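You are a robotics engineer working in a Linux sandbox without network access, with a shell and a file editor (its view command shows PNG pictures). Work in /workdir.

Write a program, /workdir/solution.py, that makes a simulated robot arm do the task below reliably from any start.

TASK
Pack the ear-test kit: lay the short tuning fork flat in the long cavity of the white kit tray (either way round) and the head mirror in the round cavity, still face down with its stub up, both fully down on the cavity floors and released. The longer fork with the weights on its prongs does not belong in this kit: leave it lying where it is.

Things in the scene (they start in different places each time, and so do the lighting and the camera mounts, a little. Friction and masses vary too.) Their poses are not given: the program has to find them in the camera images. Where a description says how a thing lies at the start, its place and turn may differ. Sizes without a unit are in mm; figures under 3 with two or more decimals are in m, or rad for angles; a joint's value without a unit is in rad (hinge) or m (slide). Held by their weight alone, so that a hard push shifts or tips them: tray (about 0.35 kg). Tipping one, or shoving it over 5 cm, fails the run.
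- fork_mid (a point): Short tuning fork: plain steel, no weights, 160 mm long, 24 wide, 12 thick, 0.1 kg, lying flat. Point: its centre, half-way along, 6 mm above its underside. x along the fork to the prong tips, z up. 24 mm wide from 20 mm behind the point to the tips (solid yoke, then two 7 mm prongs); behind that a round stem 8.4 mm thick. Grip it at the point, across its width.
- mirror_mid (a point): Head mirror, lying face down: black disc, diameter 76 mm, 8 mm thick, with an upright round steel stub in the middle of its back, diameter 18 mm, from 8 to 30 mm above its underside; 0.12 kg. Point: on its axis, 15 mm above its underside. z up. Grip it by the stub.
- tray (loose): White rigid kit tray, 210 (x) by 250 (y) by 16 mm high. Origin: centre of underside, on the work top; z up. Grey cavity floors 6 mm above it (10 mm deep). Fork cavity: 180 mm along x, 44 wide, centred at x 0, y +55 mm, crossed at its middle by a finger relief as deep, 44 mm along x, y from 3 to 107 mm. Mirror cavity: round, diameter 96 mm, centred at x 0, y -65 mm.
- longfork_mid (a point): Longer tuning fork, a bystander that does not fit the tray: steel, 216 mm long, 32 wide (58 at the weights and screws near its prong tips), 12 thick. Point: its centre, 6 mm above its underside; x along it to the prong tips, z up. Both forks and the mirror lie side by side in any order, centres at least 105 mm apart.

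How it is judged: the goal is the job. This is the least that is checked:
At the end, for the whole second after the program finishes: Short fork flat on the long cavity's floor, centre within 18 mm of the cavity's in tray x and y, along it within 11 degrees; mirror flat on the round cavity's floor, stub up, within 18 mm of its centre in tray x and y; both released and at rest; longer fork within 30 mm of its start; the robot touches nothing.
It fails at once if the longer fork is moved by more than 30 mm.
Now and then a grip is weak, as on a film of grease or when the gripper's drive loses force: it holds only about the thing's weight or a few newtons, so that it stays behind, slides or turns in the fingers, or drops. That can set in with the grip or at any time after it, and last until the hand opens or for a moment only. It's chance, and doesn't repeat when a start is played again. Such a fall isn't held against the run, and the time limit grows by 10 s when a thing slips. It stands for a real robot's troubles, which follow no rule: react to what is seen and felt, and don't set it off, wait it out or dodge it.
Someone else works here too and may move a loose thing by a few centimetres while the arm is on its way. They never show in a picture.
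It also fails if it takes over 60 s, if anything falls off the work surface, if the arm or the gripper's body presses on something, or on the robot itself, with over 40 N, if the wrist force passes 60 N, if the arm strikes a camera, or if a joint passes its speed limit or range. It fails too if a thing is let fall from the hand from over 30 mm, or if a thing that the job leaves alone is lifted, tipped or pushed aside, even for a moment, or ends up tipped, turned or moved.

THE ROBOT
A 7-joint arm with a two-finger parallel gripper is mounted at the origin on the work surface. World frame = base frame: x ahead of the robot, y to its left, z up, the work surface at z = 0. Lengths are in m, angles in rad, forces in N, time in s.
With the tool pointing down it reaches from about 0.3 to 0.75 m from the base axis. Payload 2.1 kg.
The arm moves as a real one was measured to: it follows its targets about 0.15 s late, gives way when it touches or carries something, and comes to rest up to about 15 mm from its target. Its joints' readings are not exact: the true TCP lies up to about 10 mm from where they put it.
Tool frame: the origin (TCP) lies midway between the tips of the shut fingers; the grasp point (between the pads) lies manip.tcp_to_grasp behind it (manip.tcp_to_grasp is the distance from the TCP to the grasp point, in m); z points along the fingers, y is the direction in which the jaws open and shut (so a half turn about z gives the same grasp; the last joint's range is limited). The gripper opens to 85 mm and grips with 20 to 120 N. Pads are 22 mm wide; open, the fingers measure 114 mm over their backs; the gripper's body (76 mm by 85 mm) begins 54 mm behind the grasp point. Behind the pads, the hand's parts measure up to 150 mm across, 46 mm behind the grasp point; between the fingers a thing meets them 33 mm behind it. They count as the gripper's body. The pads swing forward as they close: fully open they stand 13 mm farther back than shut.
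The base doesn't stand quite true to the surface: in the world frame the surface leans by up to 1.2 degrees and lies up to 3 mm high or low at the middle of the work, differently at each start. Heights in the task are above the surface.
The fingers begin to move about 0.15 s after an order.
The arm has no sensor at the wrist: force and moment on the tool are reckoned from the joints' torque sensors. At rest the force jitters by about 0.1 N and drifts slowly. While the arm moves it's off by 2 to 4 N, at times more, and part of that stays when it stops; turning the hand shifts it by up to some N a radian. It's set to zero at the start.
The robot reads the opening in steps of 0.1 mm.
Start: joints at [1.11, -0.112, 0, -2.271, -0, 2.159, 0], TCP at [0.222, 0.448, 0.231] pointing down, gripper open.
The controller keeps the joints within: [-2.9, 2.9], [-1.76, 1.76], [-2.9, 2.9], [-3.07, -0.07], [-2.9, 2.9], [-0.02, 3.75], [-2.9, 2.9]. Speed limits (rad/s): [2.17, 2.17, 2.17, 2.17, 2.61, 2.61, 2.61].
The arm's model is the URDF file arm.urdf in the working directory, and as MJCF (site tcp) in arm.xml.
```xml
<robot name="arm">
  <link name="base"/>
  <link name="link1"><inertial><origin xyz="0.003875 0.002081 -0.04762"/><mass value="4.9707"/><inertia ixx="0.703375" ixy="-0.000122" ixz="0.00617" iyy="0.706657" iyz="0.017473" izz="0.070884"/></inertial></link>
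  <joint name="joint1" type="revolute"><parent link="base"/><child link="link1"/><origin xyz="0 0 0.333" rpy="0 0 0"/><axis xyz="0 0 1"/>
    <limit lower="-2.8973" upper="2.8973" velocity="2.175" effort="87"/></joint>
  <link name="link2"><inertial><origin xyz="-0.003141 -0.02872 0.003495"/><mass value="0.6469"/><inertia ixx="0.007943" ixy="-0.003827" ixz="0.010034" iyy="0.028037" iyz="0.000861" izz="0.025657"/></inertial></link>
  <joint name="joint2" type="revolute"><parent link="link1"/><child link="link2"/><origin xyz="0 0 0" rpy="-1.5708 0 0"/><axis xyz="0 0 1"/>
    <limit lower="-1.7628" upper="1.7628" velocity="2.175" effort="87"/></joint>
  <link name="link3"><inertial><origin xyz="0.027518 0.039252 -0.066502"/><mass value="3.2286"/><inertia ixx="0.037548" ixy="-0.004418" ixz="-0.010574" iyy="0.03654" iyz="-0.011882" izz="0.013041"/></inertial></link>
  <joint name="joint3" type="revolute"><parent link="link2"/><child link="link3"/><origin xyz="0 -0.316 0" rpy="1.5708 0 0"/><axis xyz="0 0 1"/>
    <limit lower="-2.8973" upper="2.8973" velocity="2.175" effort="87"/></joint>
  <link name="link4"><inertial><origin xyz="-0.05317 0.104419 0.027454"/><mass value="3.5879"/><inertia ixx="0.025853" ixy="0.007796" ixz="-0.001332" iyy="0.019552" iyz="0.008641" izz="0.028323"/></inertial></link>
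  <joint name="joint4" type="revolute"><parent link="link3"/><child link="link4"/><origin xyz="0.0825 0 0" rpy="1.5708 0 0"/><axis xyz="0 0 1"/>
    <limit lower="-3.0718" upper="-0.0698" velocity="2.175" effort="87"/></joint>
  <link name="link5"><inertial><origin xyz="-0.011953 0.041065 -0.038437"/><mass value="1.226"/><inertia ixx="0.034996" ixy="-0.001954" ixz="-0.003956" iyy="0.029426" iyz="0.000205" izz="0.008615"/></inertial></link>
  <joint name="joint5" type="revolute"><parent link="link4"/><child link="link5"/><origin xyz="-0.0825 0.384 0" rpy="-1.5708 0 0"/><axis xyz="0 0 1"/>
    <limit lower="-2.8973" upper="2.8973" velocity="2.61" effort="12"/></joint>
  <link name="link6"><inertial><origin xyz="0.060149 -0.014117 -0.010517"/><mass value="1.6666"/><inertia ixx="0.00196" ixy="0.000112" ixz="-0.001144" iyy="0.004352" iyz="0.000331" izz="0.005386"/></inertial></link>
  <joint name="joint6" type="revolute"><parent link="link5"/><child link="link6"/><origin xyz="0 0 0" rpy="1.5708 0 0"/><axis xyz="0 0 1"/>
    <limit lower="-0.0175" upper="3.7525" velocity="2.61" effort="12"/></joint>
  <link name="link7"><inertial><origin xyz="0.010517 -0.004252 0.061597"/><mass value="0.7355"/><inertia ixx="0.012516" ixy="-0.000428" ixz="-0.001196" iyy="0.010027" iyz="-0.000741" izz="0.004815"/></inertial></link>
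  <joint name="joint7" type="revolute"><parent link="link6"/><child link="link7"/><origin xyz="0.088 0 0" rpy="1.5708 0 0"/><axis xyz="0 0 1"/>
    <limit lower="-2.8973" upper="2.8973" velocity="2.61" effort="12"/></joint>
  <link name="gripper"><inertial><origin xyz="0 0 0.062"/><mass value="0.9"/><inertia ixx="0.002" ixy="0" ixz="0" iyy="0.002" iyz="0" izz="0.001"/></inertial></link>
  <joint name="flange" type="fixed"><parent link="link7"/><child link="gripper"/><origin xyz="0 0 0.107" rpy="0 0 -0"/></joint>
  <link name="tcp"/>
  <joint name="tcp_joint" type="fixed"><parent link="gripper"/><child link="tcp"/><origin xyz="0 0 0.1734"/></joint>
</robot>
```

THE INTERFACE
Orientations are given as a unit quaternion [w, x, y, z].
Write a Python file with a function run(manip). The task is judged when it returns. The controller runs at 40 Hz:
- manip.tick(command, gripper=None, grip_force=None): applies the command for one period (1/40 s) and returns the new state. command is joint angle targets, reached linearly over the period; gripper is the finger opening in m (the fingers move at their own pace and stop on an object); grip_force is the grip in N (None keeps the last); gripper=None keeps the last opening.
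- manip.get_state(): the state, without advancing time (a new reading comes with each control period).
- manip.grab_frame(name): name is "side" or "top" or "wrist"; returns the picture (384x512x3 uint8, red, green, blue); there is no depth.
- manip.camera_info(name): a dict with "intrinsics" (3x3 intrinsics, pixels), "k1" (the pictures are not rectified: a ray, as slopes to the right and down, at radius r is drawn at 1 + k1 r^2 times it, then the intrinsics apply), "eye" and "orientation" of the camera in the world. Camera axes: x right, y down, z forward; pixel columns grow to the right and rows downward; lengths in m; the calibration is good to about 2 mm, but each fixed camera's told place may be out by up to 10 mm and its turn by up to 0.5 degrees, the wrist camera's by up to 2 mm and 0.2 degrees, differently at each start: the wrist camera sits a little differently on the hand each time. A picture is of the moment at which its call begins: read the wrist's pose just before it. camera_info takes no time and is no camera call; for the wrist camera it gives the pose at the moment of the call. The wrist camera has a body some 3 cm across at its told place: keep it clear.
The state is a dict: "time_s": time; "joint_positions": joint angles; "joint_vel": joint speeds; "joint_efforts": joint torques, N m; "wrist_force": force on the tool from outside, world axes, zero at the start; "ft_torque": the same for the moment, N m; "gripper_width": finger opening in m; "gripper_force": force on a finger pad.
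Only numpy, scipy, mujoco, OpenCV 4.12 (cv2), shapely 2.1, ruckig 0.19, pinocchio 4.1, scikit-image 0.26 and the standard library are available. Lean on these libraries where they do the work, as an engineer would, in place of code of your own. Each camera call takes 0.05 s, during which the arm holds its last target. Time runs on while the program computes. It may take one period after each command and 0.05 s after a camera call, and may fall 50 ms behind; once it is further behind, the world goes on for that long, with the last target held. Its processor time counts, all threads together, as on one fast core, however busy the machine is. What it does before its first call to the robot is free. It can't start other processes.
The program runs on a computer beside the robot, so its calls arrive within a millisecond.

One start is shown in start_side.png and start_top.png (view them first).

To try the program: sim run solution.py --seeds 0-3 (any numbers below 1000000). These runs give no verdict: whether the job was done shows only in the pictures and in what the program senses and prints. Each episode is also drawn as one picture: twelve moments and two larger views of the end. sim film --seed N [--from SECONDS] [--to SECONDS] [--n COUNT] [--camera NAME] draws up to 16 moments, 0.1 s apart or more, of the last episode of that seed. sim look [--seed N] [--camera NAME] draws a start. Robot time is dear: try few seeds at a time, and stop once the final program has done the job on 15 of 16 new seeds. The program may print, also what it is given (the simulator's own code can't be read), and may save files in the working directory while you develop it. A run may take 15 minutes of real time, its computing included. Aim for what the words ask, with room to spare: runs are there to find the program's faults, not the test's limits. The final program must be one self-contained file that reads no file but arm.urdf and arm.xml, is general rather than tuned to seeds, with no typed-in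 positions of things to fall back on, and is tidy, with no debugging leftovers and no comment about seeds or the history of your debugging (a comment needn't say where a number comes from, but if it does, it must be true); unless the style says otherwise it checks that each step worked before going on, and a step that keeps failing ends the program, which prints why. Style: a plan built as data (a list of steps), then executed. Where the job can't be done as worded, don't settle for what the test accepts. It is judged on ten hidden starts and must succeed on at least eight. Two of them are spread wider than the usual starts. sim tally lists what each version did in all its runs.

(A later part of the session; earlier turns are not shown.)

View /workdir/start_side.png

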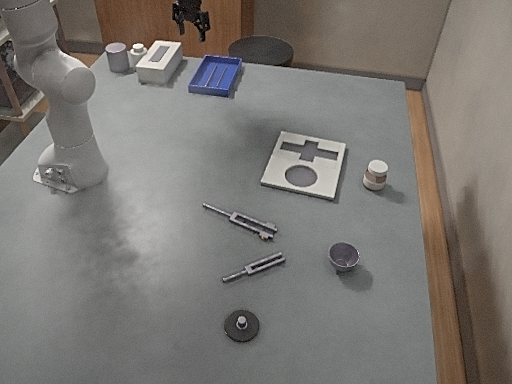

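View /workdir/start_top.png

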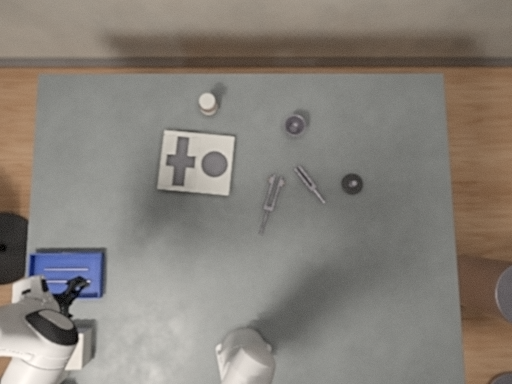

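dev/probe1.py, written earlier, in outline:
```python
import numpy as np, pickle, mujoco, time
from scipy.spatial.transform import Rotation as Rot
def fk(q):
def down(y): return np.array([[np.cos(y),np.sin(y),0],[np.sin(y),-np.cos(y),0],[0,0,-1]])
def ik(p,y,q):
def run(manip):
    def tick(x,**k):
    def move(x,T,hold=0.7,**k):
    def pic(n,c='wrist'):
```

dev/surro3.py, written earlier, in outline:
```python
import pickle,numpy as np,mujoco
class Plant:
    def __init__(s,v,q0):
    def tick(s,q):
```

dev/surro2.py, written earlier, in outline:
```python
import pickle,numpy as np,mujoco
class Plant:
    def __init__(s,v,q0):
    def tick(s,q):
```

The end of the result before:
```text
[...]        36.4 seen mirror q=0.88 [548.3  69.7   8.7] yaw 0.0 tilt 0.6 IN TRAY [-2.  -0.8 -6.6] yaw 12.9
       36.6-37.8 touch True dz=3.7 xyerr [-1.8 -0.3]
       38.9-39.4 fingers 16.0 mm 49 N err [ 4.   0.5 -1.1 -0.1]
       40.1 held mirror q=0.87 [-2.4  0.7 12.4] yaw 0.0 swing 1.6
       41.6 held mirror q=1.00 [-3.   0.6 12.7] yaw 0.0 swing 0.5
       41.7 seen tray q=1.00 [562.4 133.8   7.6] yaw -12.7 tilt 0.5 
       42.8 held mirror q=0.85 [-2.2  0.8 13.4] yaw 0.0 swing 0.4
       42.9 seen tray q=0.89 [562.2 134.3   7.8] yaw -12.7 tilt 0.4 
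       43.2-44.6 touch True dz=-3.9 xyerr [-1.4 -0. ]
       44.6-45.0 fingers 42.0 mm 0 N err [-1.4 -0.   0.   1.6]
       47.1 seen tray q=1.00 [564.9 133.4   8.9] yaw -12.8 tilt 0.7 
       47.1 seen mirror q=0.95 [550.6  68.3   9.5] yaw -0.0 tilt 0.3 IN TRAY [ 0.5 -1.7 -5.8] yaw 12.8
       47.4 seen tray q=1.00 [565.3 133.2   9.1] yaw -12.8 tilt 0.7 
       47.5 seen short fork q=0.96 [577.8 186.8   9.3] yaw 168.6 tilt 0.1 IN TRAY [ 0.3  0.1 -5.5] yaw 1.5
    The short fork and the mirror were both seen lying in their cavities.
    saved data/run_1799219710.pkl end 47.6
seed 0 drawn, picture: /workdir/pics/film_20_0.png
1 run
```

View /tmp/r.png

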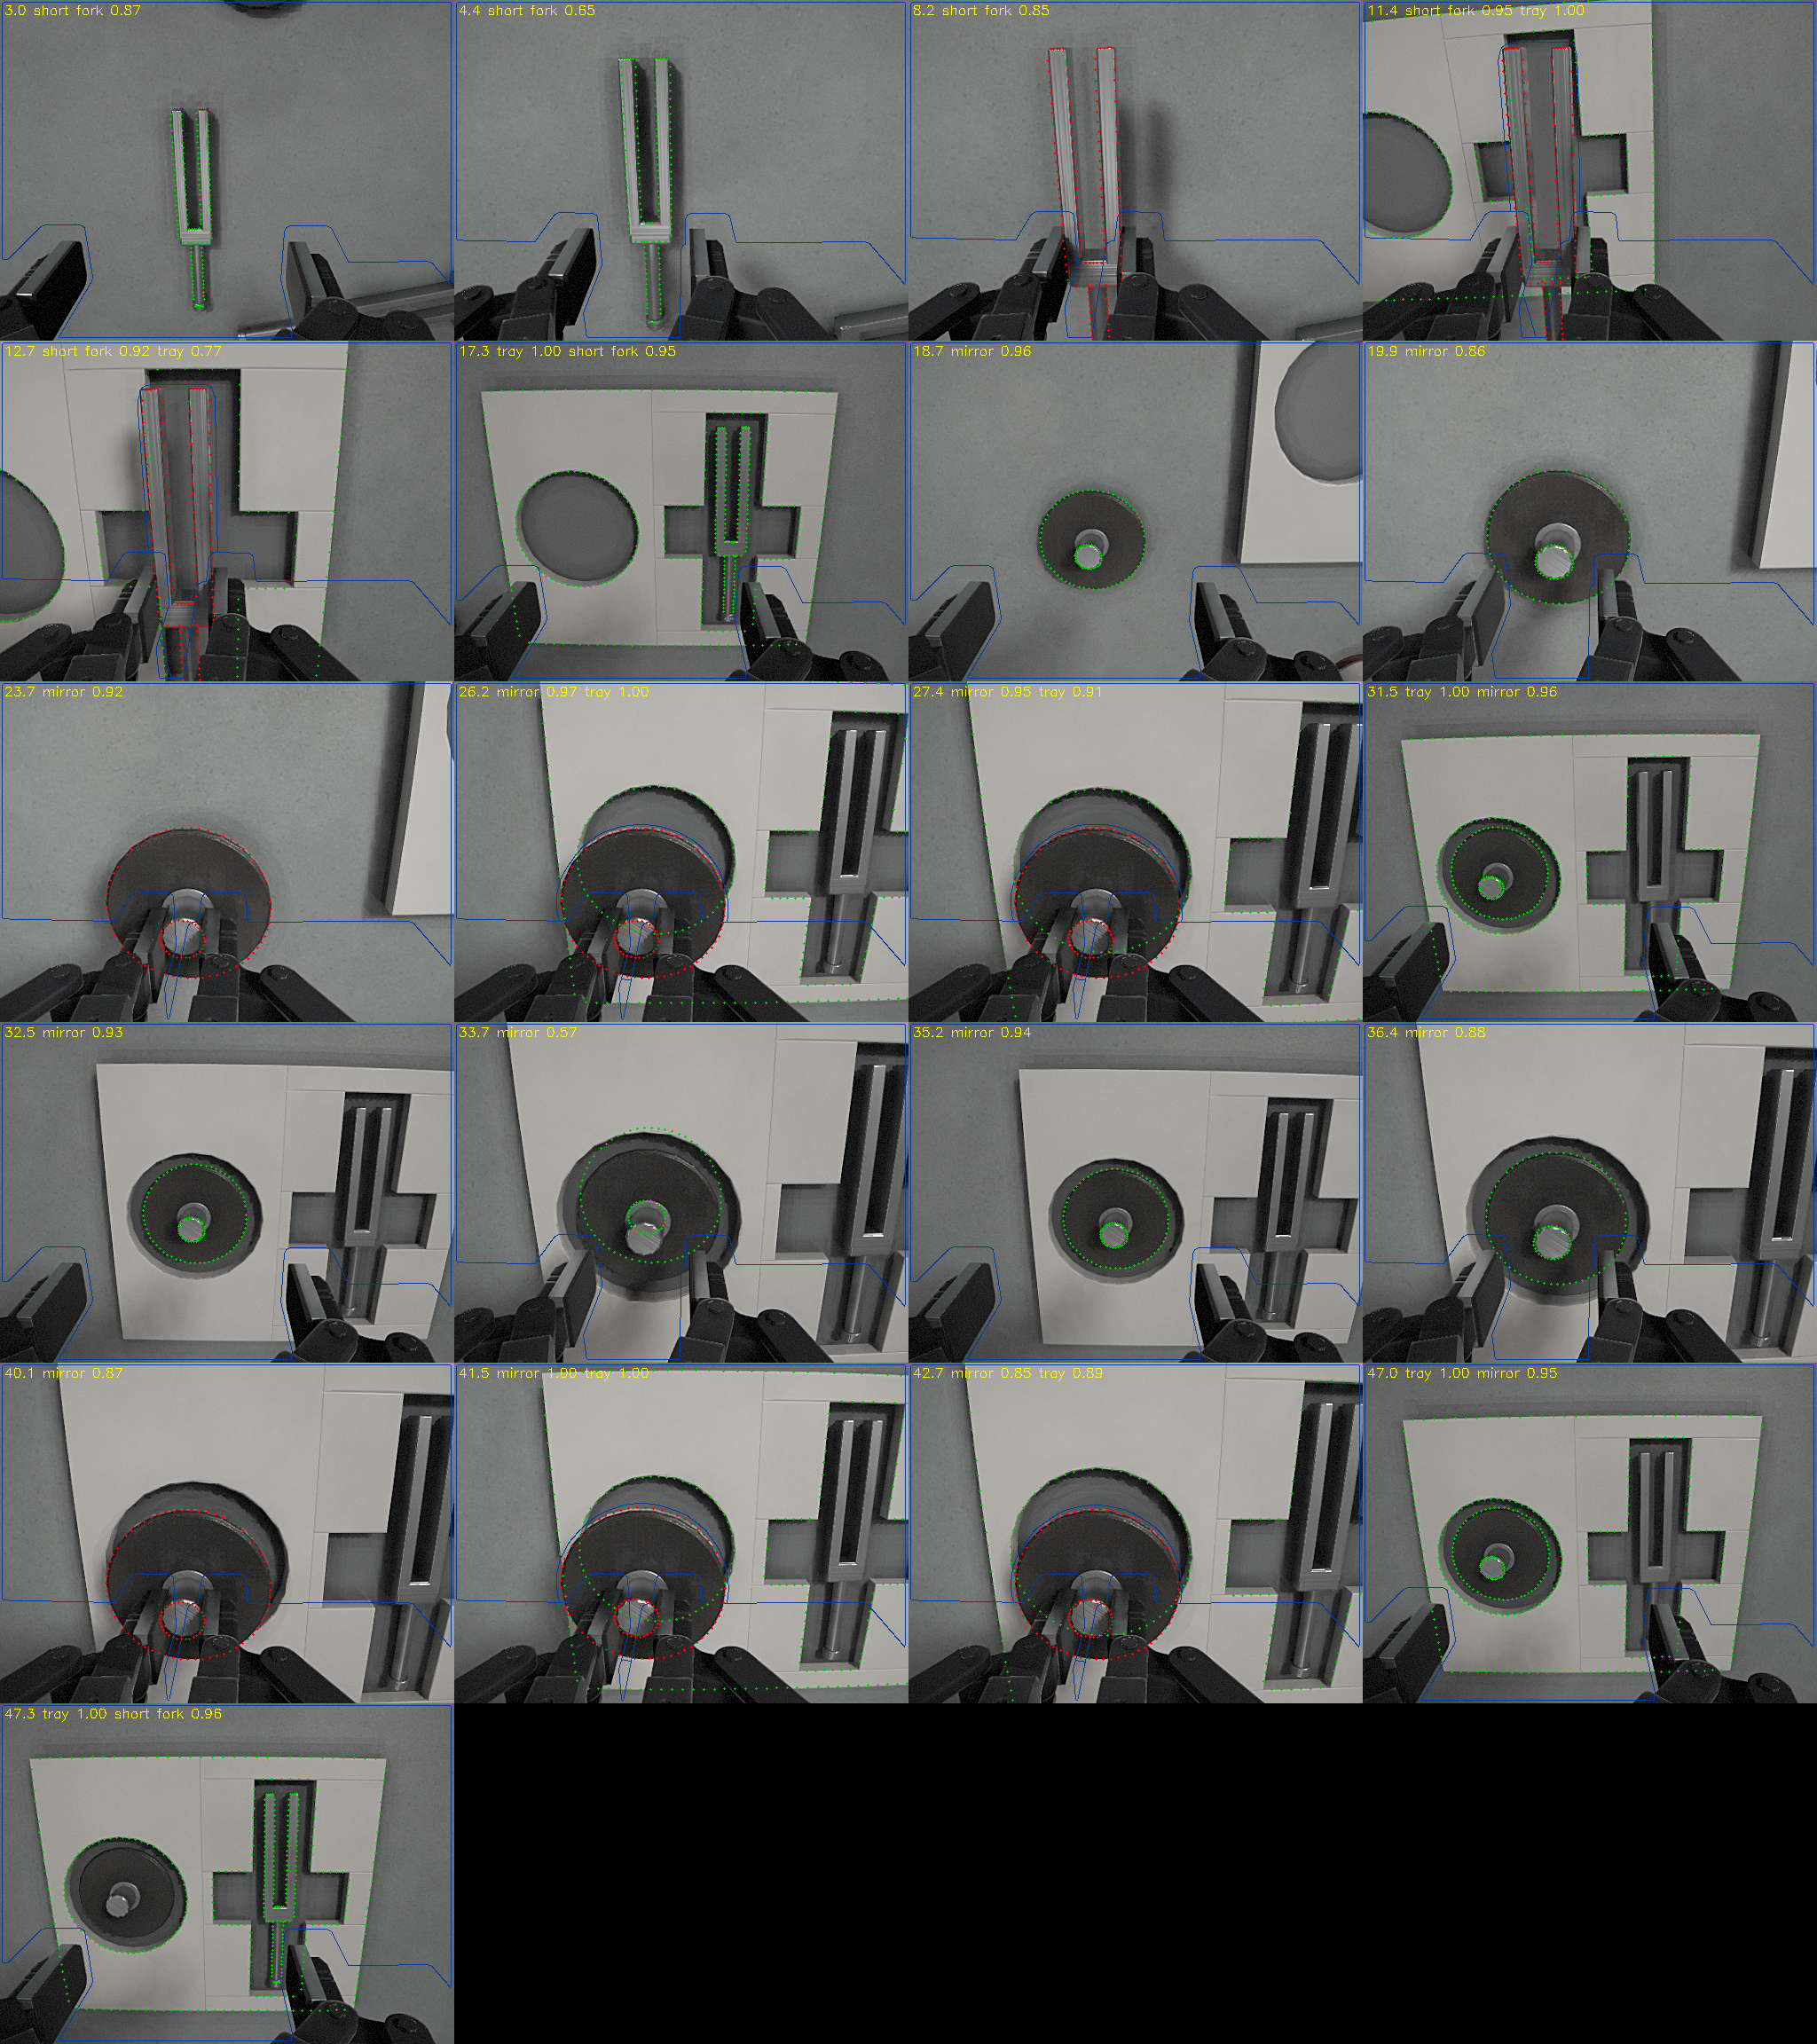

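```bash
cd /workdir; cat > dev/an2.py <<'E'
import sys,pickle,numpy as np,cv2; sys.path.insert(0,'dev')
from probe1 import fk
np.set_printoptions(suppress=True,linewidth=200,precision=1)
R=pickle.load(open(sys.argv[1],'rb')); a,b=float(sys.argv[2]),float(sys.argv[3])
for x,c,s in R['ticks'][::2]:
    if a<=s['time_s']<=b:
        p,_=fk(s['joint_positions']); print('%.2f'%s['time_s'],x[:3]*1e3,(p-x[:3])*1e3,s['wrist_force'],(c-s['joint_positions'])*1e3,'%.1f %.0f'%(s['gripper_width']*1e3,s['gripper_force']))
E
python dev/an2.py data/run_1799219710.pkl 20.2 23.8;  python dev/an2.py data/run_1799219710.pkl 29 30.4; python - <<'E'
import pickle,cv2,numpy as np
R=pickle.load(open('/workdir/data/run_1799219710.pkl','rb'))
cv2.imwrite('/tmp/z.png',np.hstack([cv2.resize(R['frames'][k][3][40:384,150:290,::-1],None,fx=3.5,fy=3.5,interpolation=cv2.INTER_CUBIC) for k in (3,4,6)]))
E
```

View /tmp/z.png

```text
20.24 [ 598.6 -113.7   39.9] [ 2.6 -0.9  1.7] [ 3.9 -4.2 -0.7] [ -3.6 -17.4   4.2 -19.5   0.   -5.8 -15.7] 42.0 0
20.29 [ 598.6 -113.7   37.6] [ 1.6 -0.7  3.2] [ 3.9 -4.6 -0.7] [ -3.2 -13.2   3.9 -17.9   0.   -1.  -15.5] 42.0 0
20.34 [ 598.6 -113.7   34.5] [ 0.7 -0.5  5.7] [ 4.2 -5.2 -0.1] [ -2.8  -6.6   3.7 -15.7   0.    6.1 -15.4] 42.0 0
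20.39 [ 598.6 -113.7   31.3] [-0.4 -0.3  8. ] [ 4.7 -5.3  0.5] [ -2.5   1.    3.4 -12.8   0.   13.9 -15.2] 42.0 0
20.44 [ 598.6 -113.7   28.5] [-1.8 -0.1  9.8] [ 5.7 -5.2 -0.4] [ -2.1   8.8   3.2  -8.8   0.   21.9 -15.1] 42.0 0
20.49 [ 598.6 -113.7   26.1] [-3.5  0.3 11. ] [ 5.6 -4.9 -0.8] [ -1.7  16.8   2.9  -3.5   0.   29.9 -14.9] 42.0 0
20.54 [ 598.6 -113.7   23.9] [-5.3  0.6 11.5] [ 5.3 -4.7 -0.2] [ -1.4  23.9   2.7   2.2   0.   38.  -14.8] 42.0 0
20.59 [ 598.6 -113.7   22. ] [-6.7  0.9 11.4] [ 4.7 -3.6 -0.1] [ -1.   28.8   2.5   6.4   0.   45.9 -14.7] 42.0 0
20.64 [ 598.6 -113.7   20.4] [-7.3  1.  10.6] [ 5.1 -4.6 -0.9] [ -0.7  30.7   2.2   8.7   0.   50.3 -14.5] 42.0 0
20.69 [ 598.6 -113.7   18.9] [-7.2  1.   9.2] [ 4.1 -4.1 -0.3] [ -0.3  30.1   2.   10.6   0.   48.8 -14.4] 42.0 0
20.74 [ 598.6 -113.7   17.6] [-6.8  0.9  7.5] [ 3.7 -4.   1.2] [  0.   27.6   1.7  12.5   0.   43.6 -14.3] 42.0 0
20.79 [ 598.6 -113.7   16.5] [-6.4  0.8  5.6] [ 3.4 -3.8  0.9] [  0.4  24.3   1.5  14.5   0.   37.1 -14.1] 42.0 0
20.84 [ 598.6 -113.7   15.4] [-5.9  0.8  4.1] [ 3.  -5.2  0.3] [  0.7  21.3   1.2  16.4   0.   31.  -14. ] 42.0 0
20.89 [ 598.6 -113.7   14.3] [-5.4  0.7  3.2] [ 2.2 -4.6 -0.6] [  1.1  19.4   0.9  17.6   0.   26.6 -13.8] 42.0 0
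20.94 [ 598.6 -113.7   13.2] [-4.7  0.6  3.2] [ 2.3 -4.1 -1.5] [  1.5  18.8   0.5  17.6   0.   24.7 -13.7] 42.0 0
20.99 [ 598.6 -113.7   12.1] [-3.8  0.5  3.7] [ 2.5 -4.3 -0.1] [  1.8  19.5   0.2  16.8   0.   25.1 -13.5] 42.0 0
21.04 [ 598.6 -113.7   11. ] [-3.1  0.4  4.7] [ 2.6 -4.3 -0.3] [  2.2  21.4  -0.2  15.7   0.   27.1 -13.4] 42.0 0
21.09 [ 598.6 -113.7    9.9] [-2.5  0.3  5.5] [ 2.8 -4.5  0.1] [  2.6  23.8  -0.5  14.9   0.   29.7 -13.3] 42.0 0
21.14 [ 598.6 -113.7    8.8] [-2.2  0.2  6.1] [ 2.7 -4.1  0.4] [  3.   26.   -0.9  14.8   0.   32.  -13.1] 42.0 0
21.19 [ 598.6 -113.7    7.7] [-2.2  0.3  6.1] [ 2.8 -4.   1.2] [  3.3  27.5  -1.2  15.5   0.   33.3 -13. ] 42.0 0
21.24 [ 598.6 -113.7    6.6] [-2.3  0.3  5.7] [ 2.9 -4.3  1.6] [  3.7  28.   -1.4  16.6   0.   33.2 -12.8] 42.0 0
21.29 [ 598.6 -113.7    5.5] [-2.   0.3  5.8] [ 2.  -3.   4.7] [  4.   28.7  -1.7  17.3   0.   33.  -12.7] 42.0 2
21.34 [ 598.6 -113.7    4.4] [-1.2  0.2  6.9] [ 0.1 -3.2  8.4] [  4.2  31.7  -2.   16.    0.   35.3 -12.5] 42.0 4
21.39 [ 598.6 -113.7   11.3] [-0.8  0.1  0. ] [ 1.7 -3.8  5.2] [  4.5  14.   -2.3  12.4   0.   20.6 -12.4] 42.0 2
21.44 [ 598.6 -113.7   12. ] [-0.8  0.1 -0.8] [ 0.6 -3.1  8.5] [  4.7  12.1  -2.6  12.1   0.   19.  -12.3] 42.0 4
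21.49 [ 598.6 -113.7   13.9] [-0.2  0.1 -2.2] [ 2.5 -2.9 -0.1] [  5.    8.2  -2.9  10.3   0.   15.5 -12.1] 42.0 0
21.54 [ 598.6 -113.7   15.9] [ 0.1  0.1 -4. ] [ 2.7 -3.  -0.6] [  5.2   3.5  -3.2   8.8   0.   11.3 -12. ] 42.0 0
21.59 [ 598.6 -113.7   16.8] [ 0.5  0.1 -4.7] [ 3.  -3.4 -1.4] [  5.3   0.4  -3.5   7.5   0.    8.6 -11.8] 42.0 0
21.64 [ 598.6 -113.7   16.8] [ 1.2  0.  -4.3] [ 2.8 -3.  -2.1] [  5.4  -1.2  -3.8   5.6   0.    7.1 -11.7] 42.0 0
21.69 [ 598.6 -113.7   16.8] [ 2.  -0.1 -3.7] [ 2.6 -3.3 -1.5] [  5.5  -2.9  -4.1   2.8   0.    5.6 -11.5] 42.0 0
21.74 [ 598.6 -113.7   16.8] [ 2.8 -0.2 -3.2] [ 3.3 -2.8 -1.4] [  5.7  -4.5  -4.4  -0.1   0.    4.1 -11.4] 42.0 0
21.79 [ 598.6 -113.7   16.8] [ 3.3 -0.3 -2.8] [ 3.6 -2.4 -1.1] [  5.9  -6.1  -4.7  -2.4   0.    2.6 -11.2] 42.0 0
21.84 [ 598.6 -113.7   16.8] [ 3.4 -0.3 -2.8] [ 3.6 -2.5 -1.1] [  6.2  -7.7  -5.   -3.9   0.    1.2 -11.1] 42.0 0
21.89 [ 598.6 -113.7   16.8] [ 3.4 -0.3 -2.8] [ 3.6 -2.8 -1.3] [  6.5  -9.2  -5.3  -4.9   0.   -0.2 -10.9] 42.0 0
21.94 [ 598.6 -113.7   16.8] [ 3.4 -0.3 -2.8] [ 3.6 -2.6 -1.1] [  6.7 -10.8  -5.6  -5.9   0.   -1.6 -10.8] 42.0 0
21.99 [ 598.6 -113.7   16.8] [ 3.4 -0.3 -2.8] [ 3.6 -2.7 -0.9] [  7.  -12.3  -5.9  -7.    0.   -3.  -10.6] 42.0 0
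22.04 [ 598.6 -113.7   16.8] [ 3.4 -0.3 -2.8] [ 3.4 -2.6 -1.1] [  7.2 -13.7  -6.2  -8.    0.   -4.4 -10.5] 42.0 0
22.09 [ 598.6 -113.7   16.8] [ 3.4 -0.3 -2.8] [ 3.4 -2.6 -0.9] [  7.5 -15.2  -6.5  -9.    0.   -5.7 -10.4] 42.0 0
22.14 [ 598.6 -113.7   16.8] [ 3.4 -0.3 -2.8] [ 3.6 -2.8 -1. ] [  7.8 -16.7  -6.9 -10.    0.   -7.1 -10.2] 42.0 0
22.19 [ 598.6 -113.7   16.8] [ 3.4 -0.3 -2.8] [ 3.6 -2.7 -1. ] [  8.  -18.1  -7.2 -11.1   0.   -8.4 -10.1] 42.0 0
22.24 [ 598.6 -113.7   16.8] [ 3.4 -0.3 -2.7] [ 3.3 -2.7 -1.1] [  8.3 -19.5  -7.5 -12.1   0.   -9.8  -9.9] 42.0 0
22.29 [ 598.6 -113.7   16.8] [ 3.5 -0.3 -2.6] [ 3.4 -2.7 -1.1] [  8.5 -20.7  -7.8 -13.1   0.  -11.1  -9.8] 42.0 0
22.34 [ 598.6 -113.7   16.8] [ 3.6 -0.3 -2.4] [ 3.7 -2.8 -1.3] [  8.8 -21.6  -8.1 -14.1   0.  -12.5  -9.6] 42.0 0
22.39 [ 598.6 -113.7   16.8] [ 3.7 -0.4 -2.1] [ 3.5 -2.6 -1.1] [  9.1 -22.2  -8.4 -15.2   0.  -13.8  -9.5] 42.0 0
22.44 [ 598.6 -113.7   16.8] [ 3.9 -0.4 -1.7] [ 3.8 -2.6 -1.1] [  9.3 -22.7  -8.7 -16.2   0.  -15.2  -9.3] 42.0 0
22.49 [ 598.6 -113.7   16.8] [ 4.1 -0.4 -1.4] [ 3.6 -2.7 -1.1] [  9.6 -23.2  -9.  -17.2   0.  -16.5  -9.2] 42.0 0
22.54 [ 598.6 -113.7   16.8] [ 4.2 -0.4 -1.2] [ 3.9 -3.  -1.1] [  9.8 -23.7  -9.3 -18.2   0.  -17.9  -9. ] 42.0 0
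22.59 [ 598.6 -113.7   16.8] [ 4.1 -0.4 -1.1] [ 3.9 -3.1 -1. ] [  9.8 -23.3  -9.3 -17.9   0.  -17.9  -9. ] 42.0 0
22.64 [ 598.6 -113.7   16.8] [ 3.9 -0.4 -1.1] [ 3.7 -3.3 -1.5] [  9.8 -22.7  -9.3 -17.1   0.  -17.9  -9. ] 42.0 0
22.69 [ 598.6 -113.7   16.8] [ 3.6 -0.3 -1.2] [ 3.9 -3.5 -1.6] [  9.8 -22.3  -9.3 -16.    0.  -17.9  -9. ] 42.0 0
22.74 [ 598.6 -113.7   16.8] [ 3.4 -0.3 -1.3] [ 4.3 -3.7 -1.9] [  9.8 -22.   -9.3 -15.3   0.  -17.9  -9. ] 36.1 0
22.79 [ 598.6 -113.7   16.8] [ 3.3 -0.3 -1.3] [ 4.4 -3.3 -1.8] [  9.8 -21.9  -9.3 -14.9   0.  -17.9  -9. ] 28.7 0
22.84 [ 598.6 -113.7   16.8] [ 3.3 -0.3 -1.3] [ 4.5 -3.3 -1.6] [  9.8 -21.9  -9.3 -14.9   0.  -17.9  -9. ] 21.2 0
22.89 [ 598.6 -113.7   16.8] [ 3.5 -0.2 -0.9] [ 5.4 -3.2 -2. ] [  9.7 -21.2  -9.3 -14.8   0.  -17.6  -9. ] 16.0 49
22.94 [ 598.6 -113.7   16.8] [ 3.5 -0.2 -0.5] [ 4.6 -3.4 -2.3] [  9.6 -19.7  -9.3 -14.4   0.  -16.9  -9. ] 16.0 49
22.99 [ 598.6 -113.7   16.9] [ 3.2 -0.1 -0.8] [ 4.6 -4.3 -2. ] [  9.7 -19.9  -9.4 -14.    0.  -17.4  -9. ] 16.0 49
23.04 [ 598.6 -113.7   17.6] [ 2.7 -0.  -1.8] [ 4.8 -5.1  0.2] [  9.9 -22.2  -9.7 -13.5   0.  -20.   -8.8] 16.0 49
23.09 [ 598.6 -113.7   19.8] [ 2.7 -0.  -4. ] [ 4.3 -5.  -0.8] [ 10.1 -27.6 -10.  -14.3   0.  -25.4  -8.7] 16.0 49
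23.14 [ 598.6 -113.7   22.8] [ 2.7 -0.  -6.9] [ 4.3 -5.  -2.1] [ 10.4 -35.1 -10.3 -15.6   0.  -32.6  -8.5] 16.0 49
23.19 [ 598.6 -113.7   25.8] [ 2.6 -0.  -9.6] [ 3.3 -4.5 -2.8] [ 10.6 -42.8 -10.6 -16.9   0.  -39.6  -8.4] 16.0 49
23.24 [ 598.6 -113.7   28.7] [  2.5  -0.  -11.6] [ 3.1 -4.4 -2.4] [ 10.8 -49.4 -10.9 -18.2   0.  -44.9  -8.3] 16.0 49
23.29 [ 598.6 -113.7   31.7] [  2.5  -0.  -12.5] [ 3.3 -3.5 -3.6] [ 11.  -53.5 -11.2 -19.5   0.  -47.9  -8.1] 16.0 49
23.34 [ 598.6 -113.7   34.7] [  2.7  -0.  -12.2] [ 3.9 -3.9 -3.8] [ 11.2 -54.6 -11.4 -20.8   0.  -48.   -8. ] 16.0 49
23.39 [ 598.6 -113.7   37.7] [  2.9  -0.1 -10.9] [ 2.8 -4.5 -3.6] [ 11.4 -52.8 -11.7 -22.1   0.  -45.5  -7.9] 16.0 49
23.44 [ 598.6 -113.7   40.4] [ 3.1 -0.1 -8.8] [ 3.3 -3.9 -2.6] [ 11.6 -48.5 -12.  -23.3   0.  -40.3  -7.7] 16.0 49
23.49 [ 598.6 -113.7   41.7] [ 3.  -0.1 -5.3] [ 3.8 -3.3 -1.8] [ 11.8 -40.6 -12.2 -24.    0.  -31.7  -7.6] 16.0 49
23.54 [ 598.6 -113.7   41.8] [ 2.6 -0.  -1.4] [ 4.5 -4.7 -1.9] [ 12.  -30.4 -12.5 -23.4   0.  -21.6  -7.5] 16.0 49
23.59 [ 598.6 -113.7   41.8] [1.8 0.1 1.5] [ 5.2 -6.2 -2.1] [ 12.3 -20.9 -12.8 -21.1   0.  -13.4  -7.3] 16.0 49
23.64 [ 598.6 -113.7   41.8] [0.7 0.3 2.8] [ 3.4 -6.4 -1.9] [ 12.5 -13.9 -13.1 -17.2   0.   -8.9  -7.2] 16.0 49
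23.69 [ 598.6 -113.7   41.8] [-0.5  0.5  2.5] [ 2.4 -6.2 -0.4] [ 12.7 -10.6 -13.4 -12.6   0.   -7.9  -7. ] 16.0 49
23.79 [ 598.6 -113.7   42.1] [-3.6  1.1 -0. ] [ 3.7 -4.7 -2.2] [ 13.  -10.2 -13.7  -3.3   0.   -8.   -6.9] 16.0 49
29.02 [549.8  71.3  18.4] [-0.3  0.   5.2] [ 2.8 -4.   0.7] [-19.   23.6  18.5  11.4   0.   33.2   4.4] 16.0 49
29.07 [549.8  71.3  17.3] [-0.2  0.   6.1] [ 1.9 -4.9  3.7] [-18.9  27.2  18.4  11.7   0.   35.8   4.2] 16.0 49
29.12 [549.8  71.3  23.3] [-0.1 -0.  -0. ] [ 1.3 -4.9  5.3] [-18.8  11.1  18.4  10.    0.   20.9   4.1] 16.0 49
29.18 [549.8  71.3  23.3] [-0.1 -0.  -0.1] [ 0.6 -5.2  7.3] [-18.6  10.9  18.3  10.    0.   20.6   4.1] 16.0 50
29.23 [549.8  71.3  23.3] [0.3 0.1 0.2] [ 1.9 -5.  -0. ] [-18.5  10.8  18.2   9.    0.   20.5   4.1] 16.0 49
29.27 [549.8  71.3  23.3] [0.7 0.1 0.4] [ 3.1 -4.8 -0.7] [-18.5  10.8  18.1   8.1   0.   20.5   4.1] 18.5 0
29.32 [549.8  71.3  23.3] [0.8 0.2 0.5] [ 3.  -5.1 -0.2] [-18.5  10.8  18.1   7.7   0.   20.5   4.1] 25.6 0
29.38 [549.8  71.3  23.3] [0.9 0.2 0.5] [ 3.  -4.9 -0.4] [-18.5  10.8  18.    7.5   0.   20.5   4.1] 33.0 0
29.43 [549.8  71.3  23.3] [0.9 0.2 0.5] [ 2.8 -4.8 -0.4] [-18.5  10.8  18.    7.5   0.   20.5   4.1] 40.4 0
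29.48 [549.8  71.3  23.3] [0.9 0.2 0.5] [ 3.2 -4.9 -0.5] [-18.5  10.8  18.    7.5   0.   20.5   4.1] 42.0 0
29.52 [549.8  71.3  23.3] [0.9 0.2 0.5] [ 3.  -4.9 -0.5] [-18.5  10.8  18.    7.5   0.   20.5   4.1] 42.0 0
29.57 [549.8  71.3  23.5] [0.9 0.2 0.3] [ 2.8 -4.9 -0.5] [-18.5  10.3  18.    7.3   0.   20.    3.9] 42.0 0
29.62 [549.8  71.3  24.8] [ 0.9  0.2 -1. ] [ 3.  -4.9 -0.6] [-18.5   7.2  18.    6.8   0.   17.1   3.6] 42.0 0
29.68 [549.8  71.3  26.8] [ 0.9  0.2 -3. ] [ 2.9 -4.9 -0.6] [-18.5   2.3  17.9   6.2   0.   12.6   3.4] 42.0 0
29.73 [549.8  71.3  28.8] [ 1.   0.2 -4.9] [ 2.9 -4.8 -0.7] [-18.4  -3.2  17.9   5.3   0.    7.4   3.2] 42.0 0
29.77 [549.8  71.3  30.8] [ 1.4  0.2 -6.6] [ 2.  -4.2 -0.9] [-18.4  -9.4  17.9   3.5   0.    1.7   2.9] 42.0 0
29.82 [549.8  71.3  32.8] [ 2.3  0.4 -8. ] [ 2.4 -3.7 -0.5] [-18.4 -16.3  17.8   0.5   0.   -4.8   2.7] 42.0 0
29.88 [549.8  71.3  34.7] [ 3.6  0.5 -9.2] [ 1.9 -3.1 -0.8] [-18.4 -23.8  17.8  -3.8   0.  -11.8   2.5] 42.0 0
29.93 [549.8  71.3  36.7] [  5.1   0.7 -10.1] [ 2.1 -4.1 -1.2] [-18.4 -31.4  17.8  -8.7   0.  -19.4   2.3] 42.0 0
29.98 [549.8  71.3  38.5] [  6.3   0.9 -10.4] [ 2.9 -3.8 -0.9] [-18.3 -37.4  17.7 -12.5   0.  -27.3   2.1] 42.0 0
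30.02 [549.8  71.3  39.3] [ 7.4  1.  -9.3] [ 3.5 -4.7 -1.3] [-18.3 -38.9  17.7 -14.6   0.  -33.1   1.9] 42.0 0
30.07 [549.8  71.3  39.3] [ 8.3  1.2 -6.9] [ 3.6 -5.4 -1. ] [-18.3 -37.1  17.7 -16.3   0.  -36.    1.6] 42.0 0
30.12 [549.8  71.3  39.5] [ 8.6  1.2 -4.7] [ 3.5 -3.9 -0.7] [-18.3 -33.9  17.6 -18.1   0.  -34.4   1.4] 42.0 0
30.18 [549.8  71.3  41. ] [ 8.2  1.1 -4. ] [ 4.7 -3.6 -0.1] [-18.2 -33.   17.6 -19.8   0.  -32.2   1.2] 42.0 0
30.23 [549.8  71.3  45.1] [ 7.3  1.  -6.6] [ 4. -3. -1.] [-18.2 -38.2  17.5 -20.6   0.  -35.5   0.9] 42.0 0
30.27 [549.8  71.3  52. ] [  6.2   0.9 -12.4] [ 4.1 -4.  -1. ] [-18.2 -50.8  17.5 -20.1   0.  -46.5   0.7] 42.0 0
30.32 [549.8  71.3  60.4] [  5.1   0.7 -19.7] [ 4.4 -4.7 -2. ] [-18.2 -67.8  17.5 -18.9   0.  -62.4   0.5] 42.0 0
30.38 [549.8  71.3  69.2] [  4.7   0.7 -26. ] [ 5.2 -3.7 -3.9] [-18.2 -84.3  17.5 -18.1   0.  -77.9   0.4] 42.0 0
```

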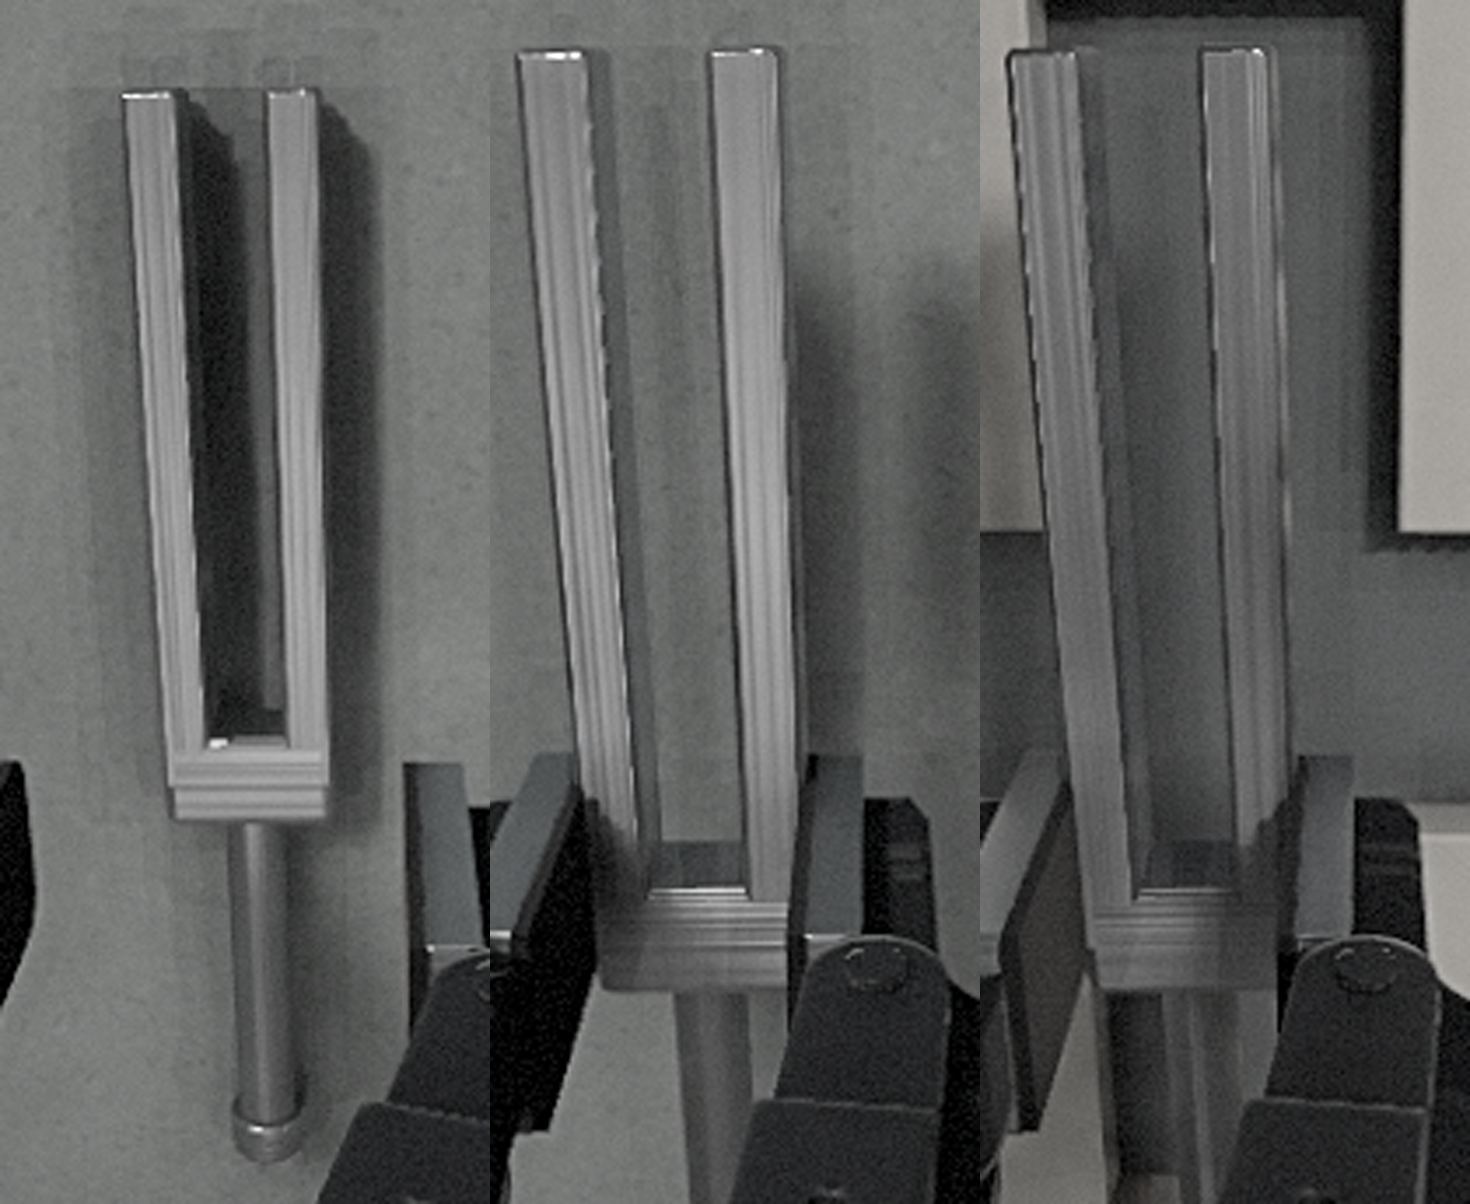

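```bash
cd /workdir; cat > dev/refit.py <<'E'
import sys,pickle,numpy as np; sys.path.insert(0,'dev')
from surro3 import Plant
from scipy.optimize import least_squares
np.set_printoptions(suppress=True,linewidth=200,precision=3)
log=pickle.load(open('data/run_1799219710.pkl','rb'))['ticks']
T=np.array([l[2]['time_s'] for l in log]); Q=np.array([l[2]['joint_positions'] for l in log]); V=np.array([l[2]['joint_vel'] for l in log]); C=np.array([l[1] for l in log]); n=np.round(np.diff(np.r_[T[0]-.025,T])*40).astype(int)
segs=[(0,5.8),(6.15,14.4),(15.0,21.2),(21.5,28.9),(29.4,33)]
def res(v):
    o=[]
    for a,b in segs:
        I=np.nonzero((T>a)&(T<b))[0]; p=Plant(v,Q[I[0]]); p.last=C[I[0]].copy(); p.f=C[max(I[0]-2,0)].copy(); p.d.qvel[:]=V[I[0]]
        for i in I[1:]:
            for _ in range(n[i]-1): p.tick(p.last)
            o.append(p.tick(C[i])-Q[i])
    return np.r_[np.ravel(o),v*0.015]
N=26
r=least_squares(res,np.load('data/fitc.npy')*.6,max_nfev=25,jac=lambda v:(lambda r0:np.array([(res(v+0.03*e)-r0)/0.03 for e in np.eye(N)]).T)(res(v)))
p=Plant(r.x,Q[0]); print(r.fun[:-N].reshape(-1,7).std(0)*1e3,p.kq,p.dq,p.m.dof_frictionloss,p.tau,p.kx,p.dx,sep='\n'); np.save('data/fitd.npy',r.x)
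E
time python dev/refit.py
```

```text
[1.353 3.263 1.609 4.066 0.288 2.988 1.761]
[67.27  51.121 45.302 27.52  35.096 34.74  11.539]
[7.084 6.936 3.048 4.038 3.034 2.135 1.024]
[1.237 1.499 0.919 0.719 1.745 1.28  0.381]
0.08388857494829881
[483.876 483.876 483.876  13.805  13.805  13.805]
[13.172 13.172 13.172  1.75   1.75   1.75 ]

real	0m55.970s
user	0m59.833s
sys	0m0.267s
```

```bash
cd /workdir; cat > dev/tune2.py <<'E'
import sys,numpy as np,mujoco
sys.path.insert(0,'dev')
import surro2,surro3,probe1
from probe1 import fk,ik,down,Rot
np.set_printoptions(suppress=True,linewidth=220,precision=1)
q0=np.array([0,0.2,0,-2.2,0,2.4,0.]); x0=np.array([.55,.1,.15,0]); q0=ik(x0[:3],0,q0)
def plants(): return [surro3.Plant(np.load('data/fitc.npy'),q0),surro3.Plant(np.load('data/fitd.npy'),q0)]
def build(X,Y):
    seq=[([X-.02,Y,.105,-.5],1.5,8),([X,Y+.008,.045,-.55],.6,12),([X+.001,Y+.007,.0,-.55],1.3,0),([X+.001,Y+.007,.004,-.55],.2,16),([X+.001,Y+.007,.029,-.55],.55,8),([X,Y,.115,-.55],.6,0),([X+.02,.19,.115,0.1],1.6,8),([X+.025,.195,.04,0.1],.6,16),([X+.025,.195,.008,.1],1.2,16),([X+.025,.195,.026,.1],.55,0)]
    refs=[];ends=[];x=x0;q=q0
    for k,(g,T,h) in enumerate(seq):
        g=np.array(g);n=int(T*40);a=len(refs)
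        for i in range(1,n+h+1):
            u=min(1,i/n);xx=x+(g-x)*(u if k in (2,8) else u*u*(3-2*u));q=ik(xx[:3],xx[3],q);refs.append((xx,q))
        x=g;ends.append((a,len(refs)-1))
    return refs,ends
KQ=np.array([50,45,45,25,35,35,10.]);KX=np.r_[[450]*3,[12]*3];FR=np.array([1.1,1.4,0,.65,0,1.2,.3])
S=[build(.6,-.12),build(.42,-.2)]
def sim(p,refs,ends,kp,ki,kb,a1,a2):
    I=np.zeros(7);q=q0;E=[];b=np.zeros(7);sg=np.zeros(7);J=np.zeros((6,7));m1=q0.copy();m2=q0.copy()
    for k,(x,qr) in enumerate(refs):
        v=(qr-refs[max(0,k-1)][1]); e=m2-q; m1+=a1*(qr-m1); dm=a2*(m1-m2); m2+=dm
        I=np.clip(I+ki*np.clip(e,-.02,.02)/40/(1+(np.abs(dm).max()*40/.3)**2),-.05,.05)
        b=np.clip(b+v/0.0003,-1,1)
        fk(qr);mujoco.mj_jacSite(probe1.m,probe1.d,J[:3],J[3:],0)
        ff=np.linalg.solve(J.T@(KX[:,None]*J)+np.diag(KQ),FR*b)
        q=p.tick(qr+kp*e+I+kb*ff)
        pp,R=fk(q);E.append((pp-x[:3])*1e3)
    E=np.array(E); L=np.linalg.norm(E[:,:2],axis=1)
    return [L[ends[1][1]],L[ends[2][0]+20:ends[2][1]].max(),L[ends[3][1]],abs(E[ends[3][1],2]),L[ends[4][0]:ends[4][1]-6].max(),L[ends[7][1]],L[ends[8][0]+20:ends[8][1]].max(),L[ends[9][0]:ends[9][1]].max()]
for c in [(.45,2.8,0,.3,.22),(.45,2.8,.5,.3,.22),(.45,2.8,1,.3,.22),(.45,2.8,.7,.3,.3),(.45,2.8,1,.3,.3),(.45,1.5,1,.3,.3),(.45,2,.8,.27,.27),(.3,2,1,.3,.25),(.45,2,1.2,.3,.3)]:
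    print(c,*[np.max([sim(plants()[i],*s,*c) for s in S],0) for i in (0,1)])
E
python dev/tune2.py
```

```text
(0.45, 2.8, 0, 0.3, 0.22) [5.9 3.4 3.4 2.3 4.6 7.1 3.  6.4] [4.8 3.1 3.3 3.  5.  6.1 2.8 5.6]
(0.45, 2.8, 0.5, 0.3, 0.22) [6.8 3.2 1.8 1.  3.3 7.9 3.3 3.7] [5.7 2.4 1.3 1.8 3.7 6.6 2.8 3. ]
(0.45, 2.8, 1, 0.3, 0.22) [7.  4.  1.3 2.3 2.5 8.1 3.5 1.6] [5.9 3.5 1.5 2.1 1.9 7.4 3.8 1. ]
(0.45, 2.8, 0.7, 0.3, 0.3) [7.9 3.5 1.5 0.2 2.9 8.5 3.4 2.1] [6.4 2.8 0.9 0.8 3.1 7.2 3.2 2.2]
(0.45, 2.8, 1, 0.3, 0.3) [7.8 4.  1.8 2.  2.6 8.7 3.4 1.6] [6.4 3.1 1.2 1.8 2.1 7.5 4.4 1.1]
(0.45, 1.5, 1, 0.3, 0.3) [6.8 2.6 1.7 1.9 2.3 8.1 2.3 1. ] [5.7 2.  1.4 1.8 1.9 7.4 2.  0.8]
(0.45, 2, 0.8, 0.27, 0.27) [6.7 2.7 1.  1.2 3.1 7.8 2.9 1.5] [5.7 2.  1.  0.8 2.8 7.1 2.1 1.4]
(0.3, 2, 1, 0.3, 0.25) [6.6 3.2 1.9 2.3 2.4 8.7 3.2 0.7] [5.8 2.5 1.7 1.8 2.  7.8 3.  1.2]
(0.45, 2, 1.2, 0.3, 0.3) [7.3 3.8 3.  3.2 3.5 8.6 3.1 1.6] [6.1 3.2 2.4 3.2 2.4 7.9 3.4 1.7]
```

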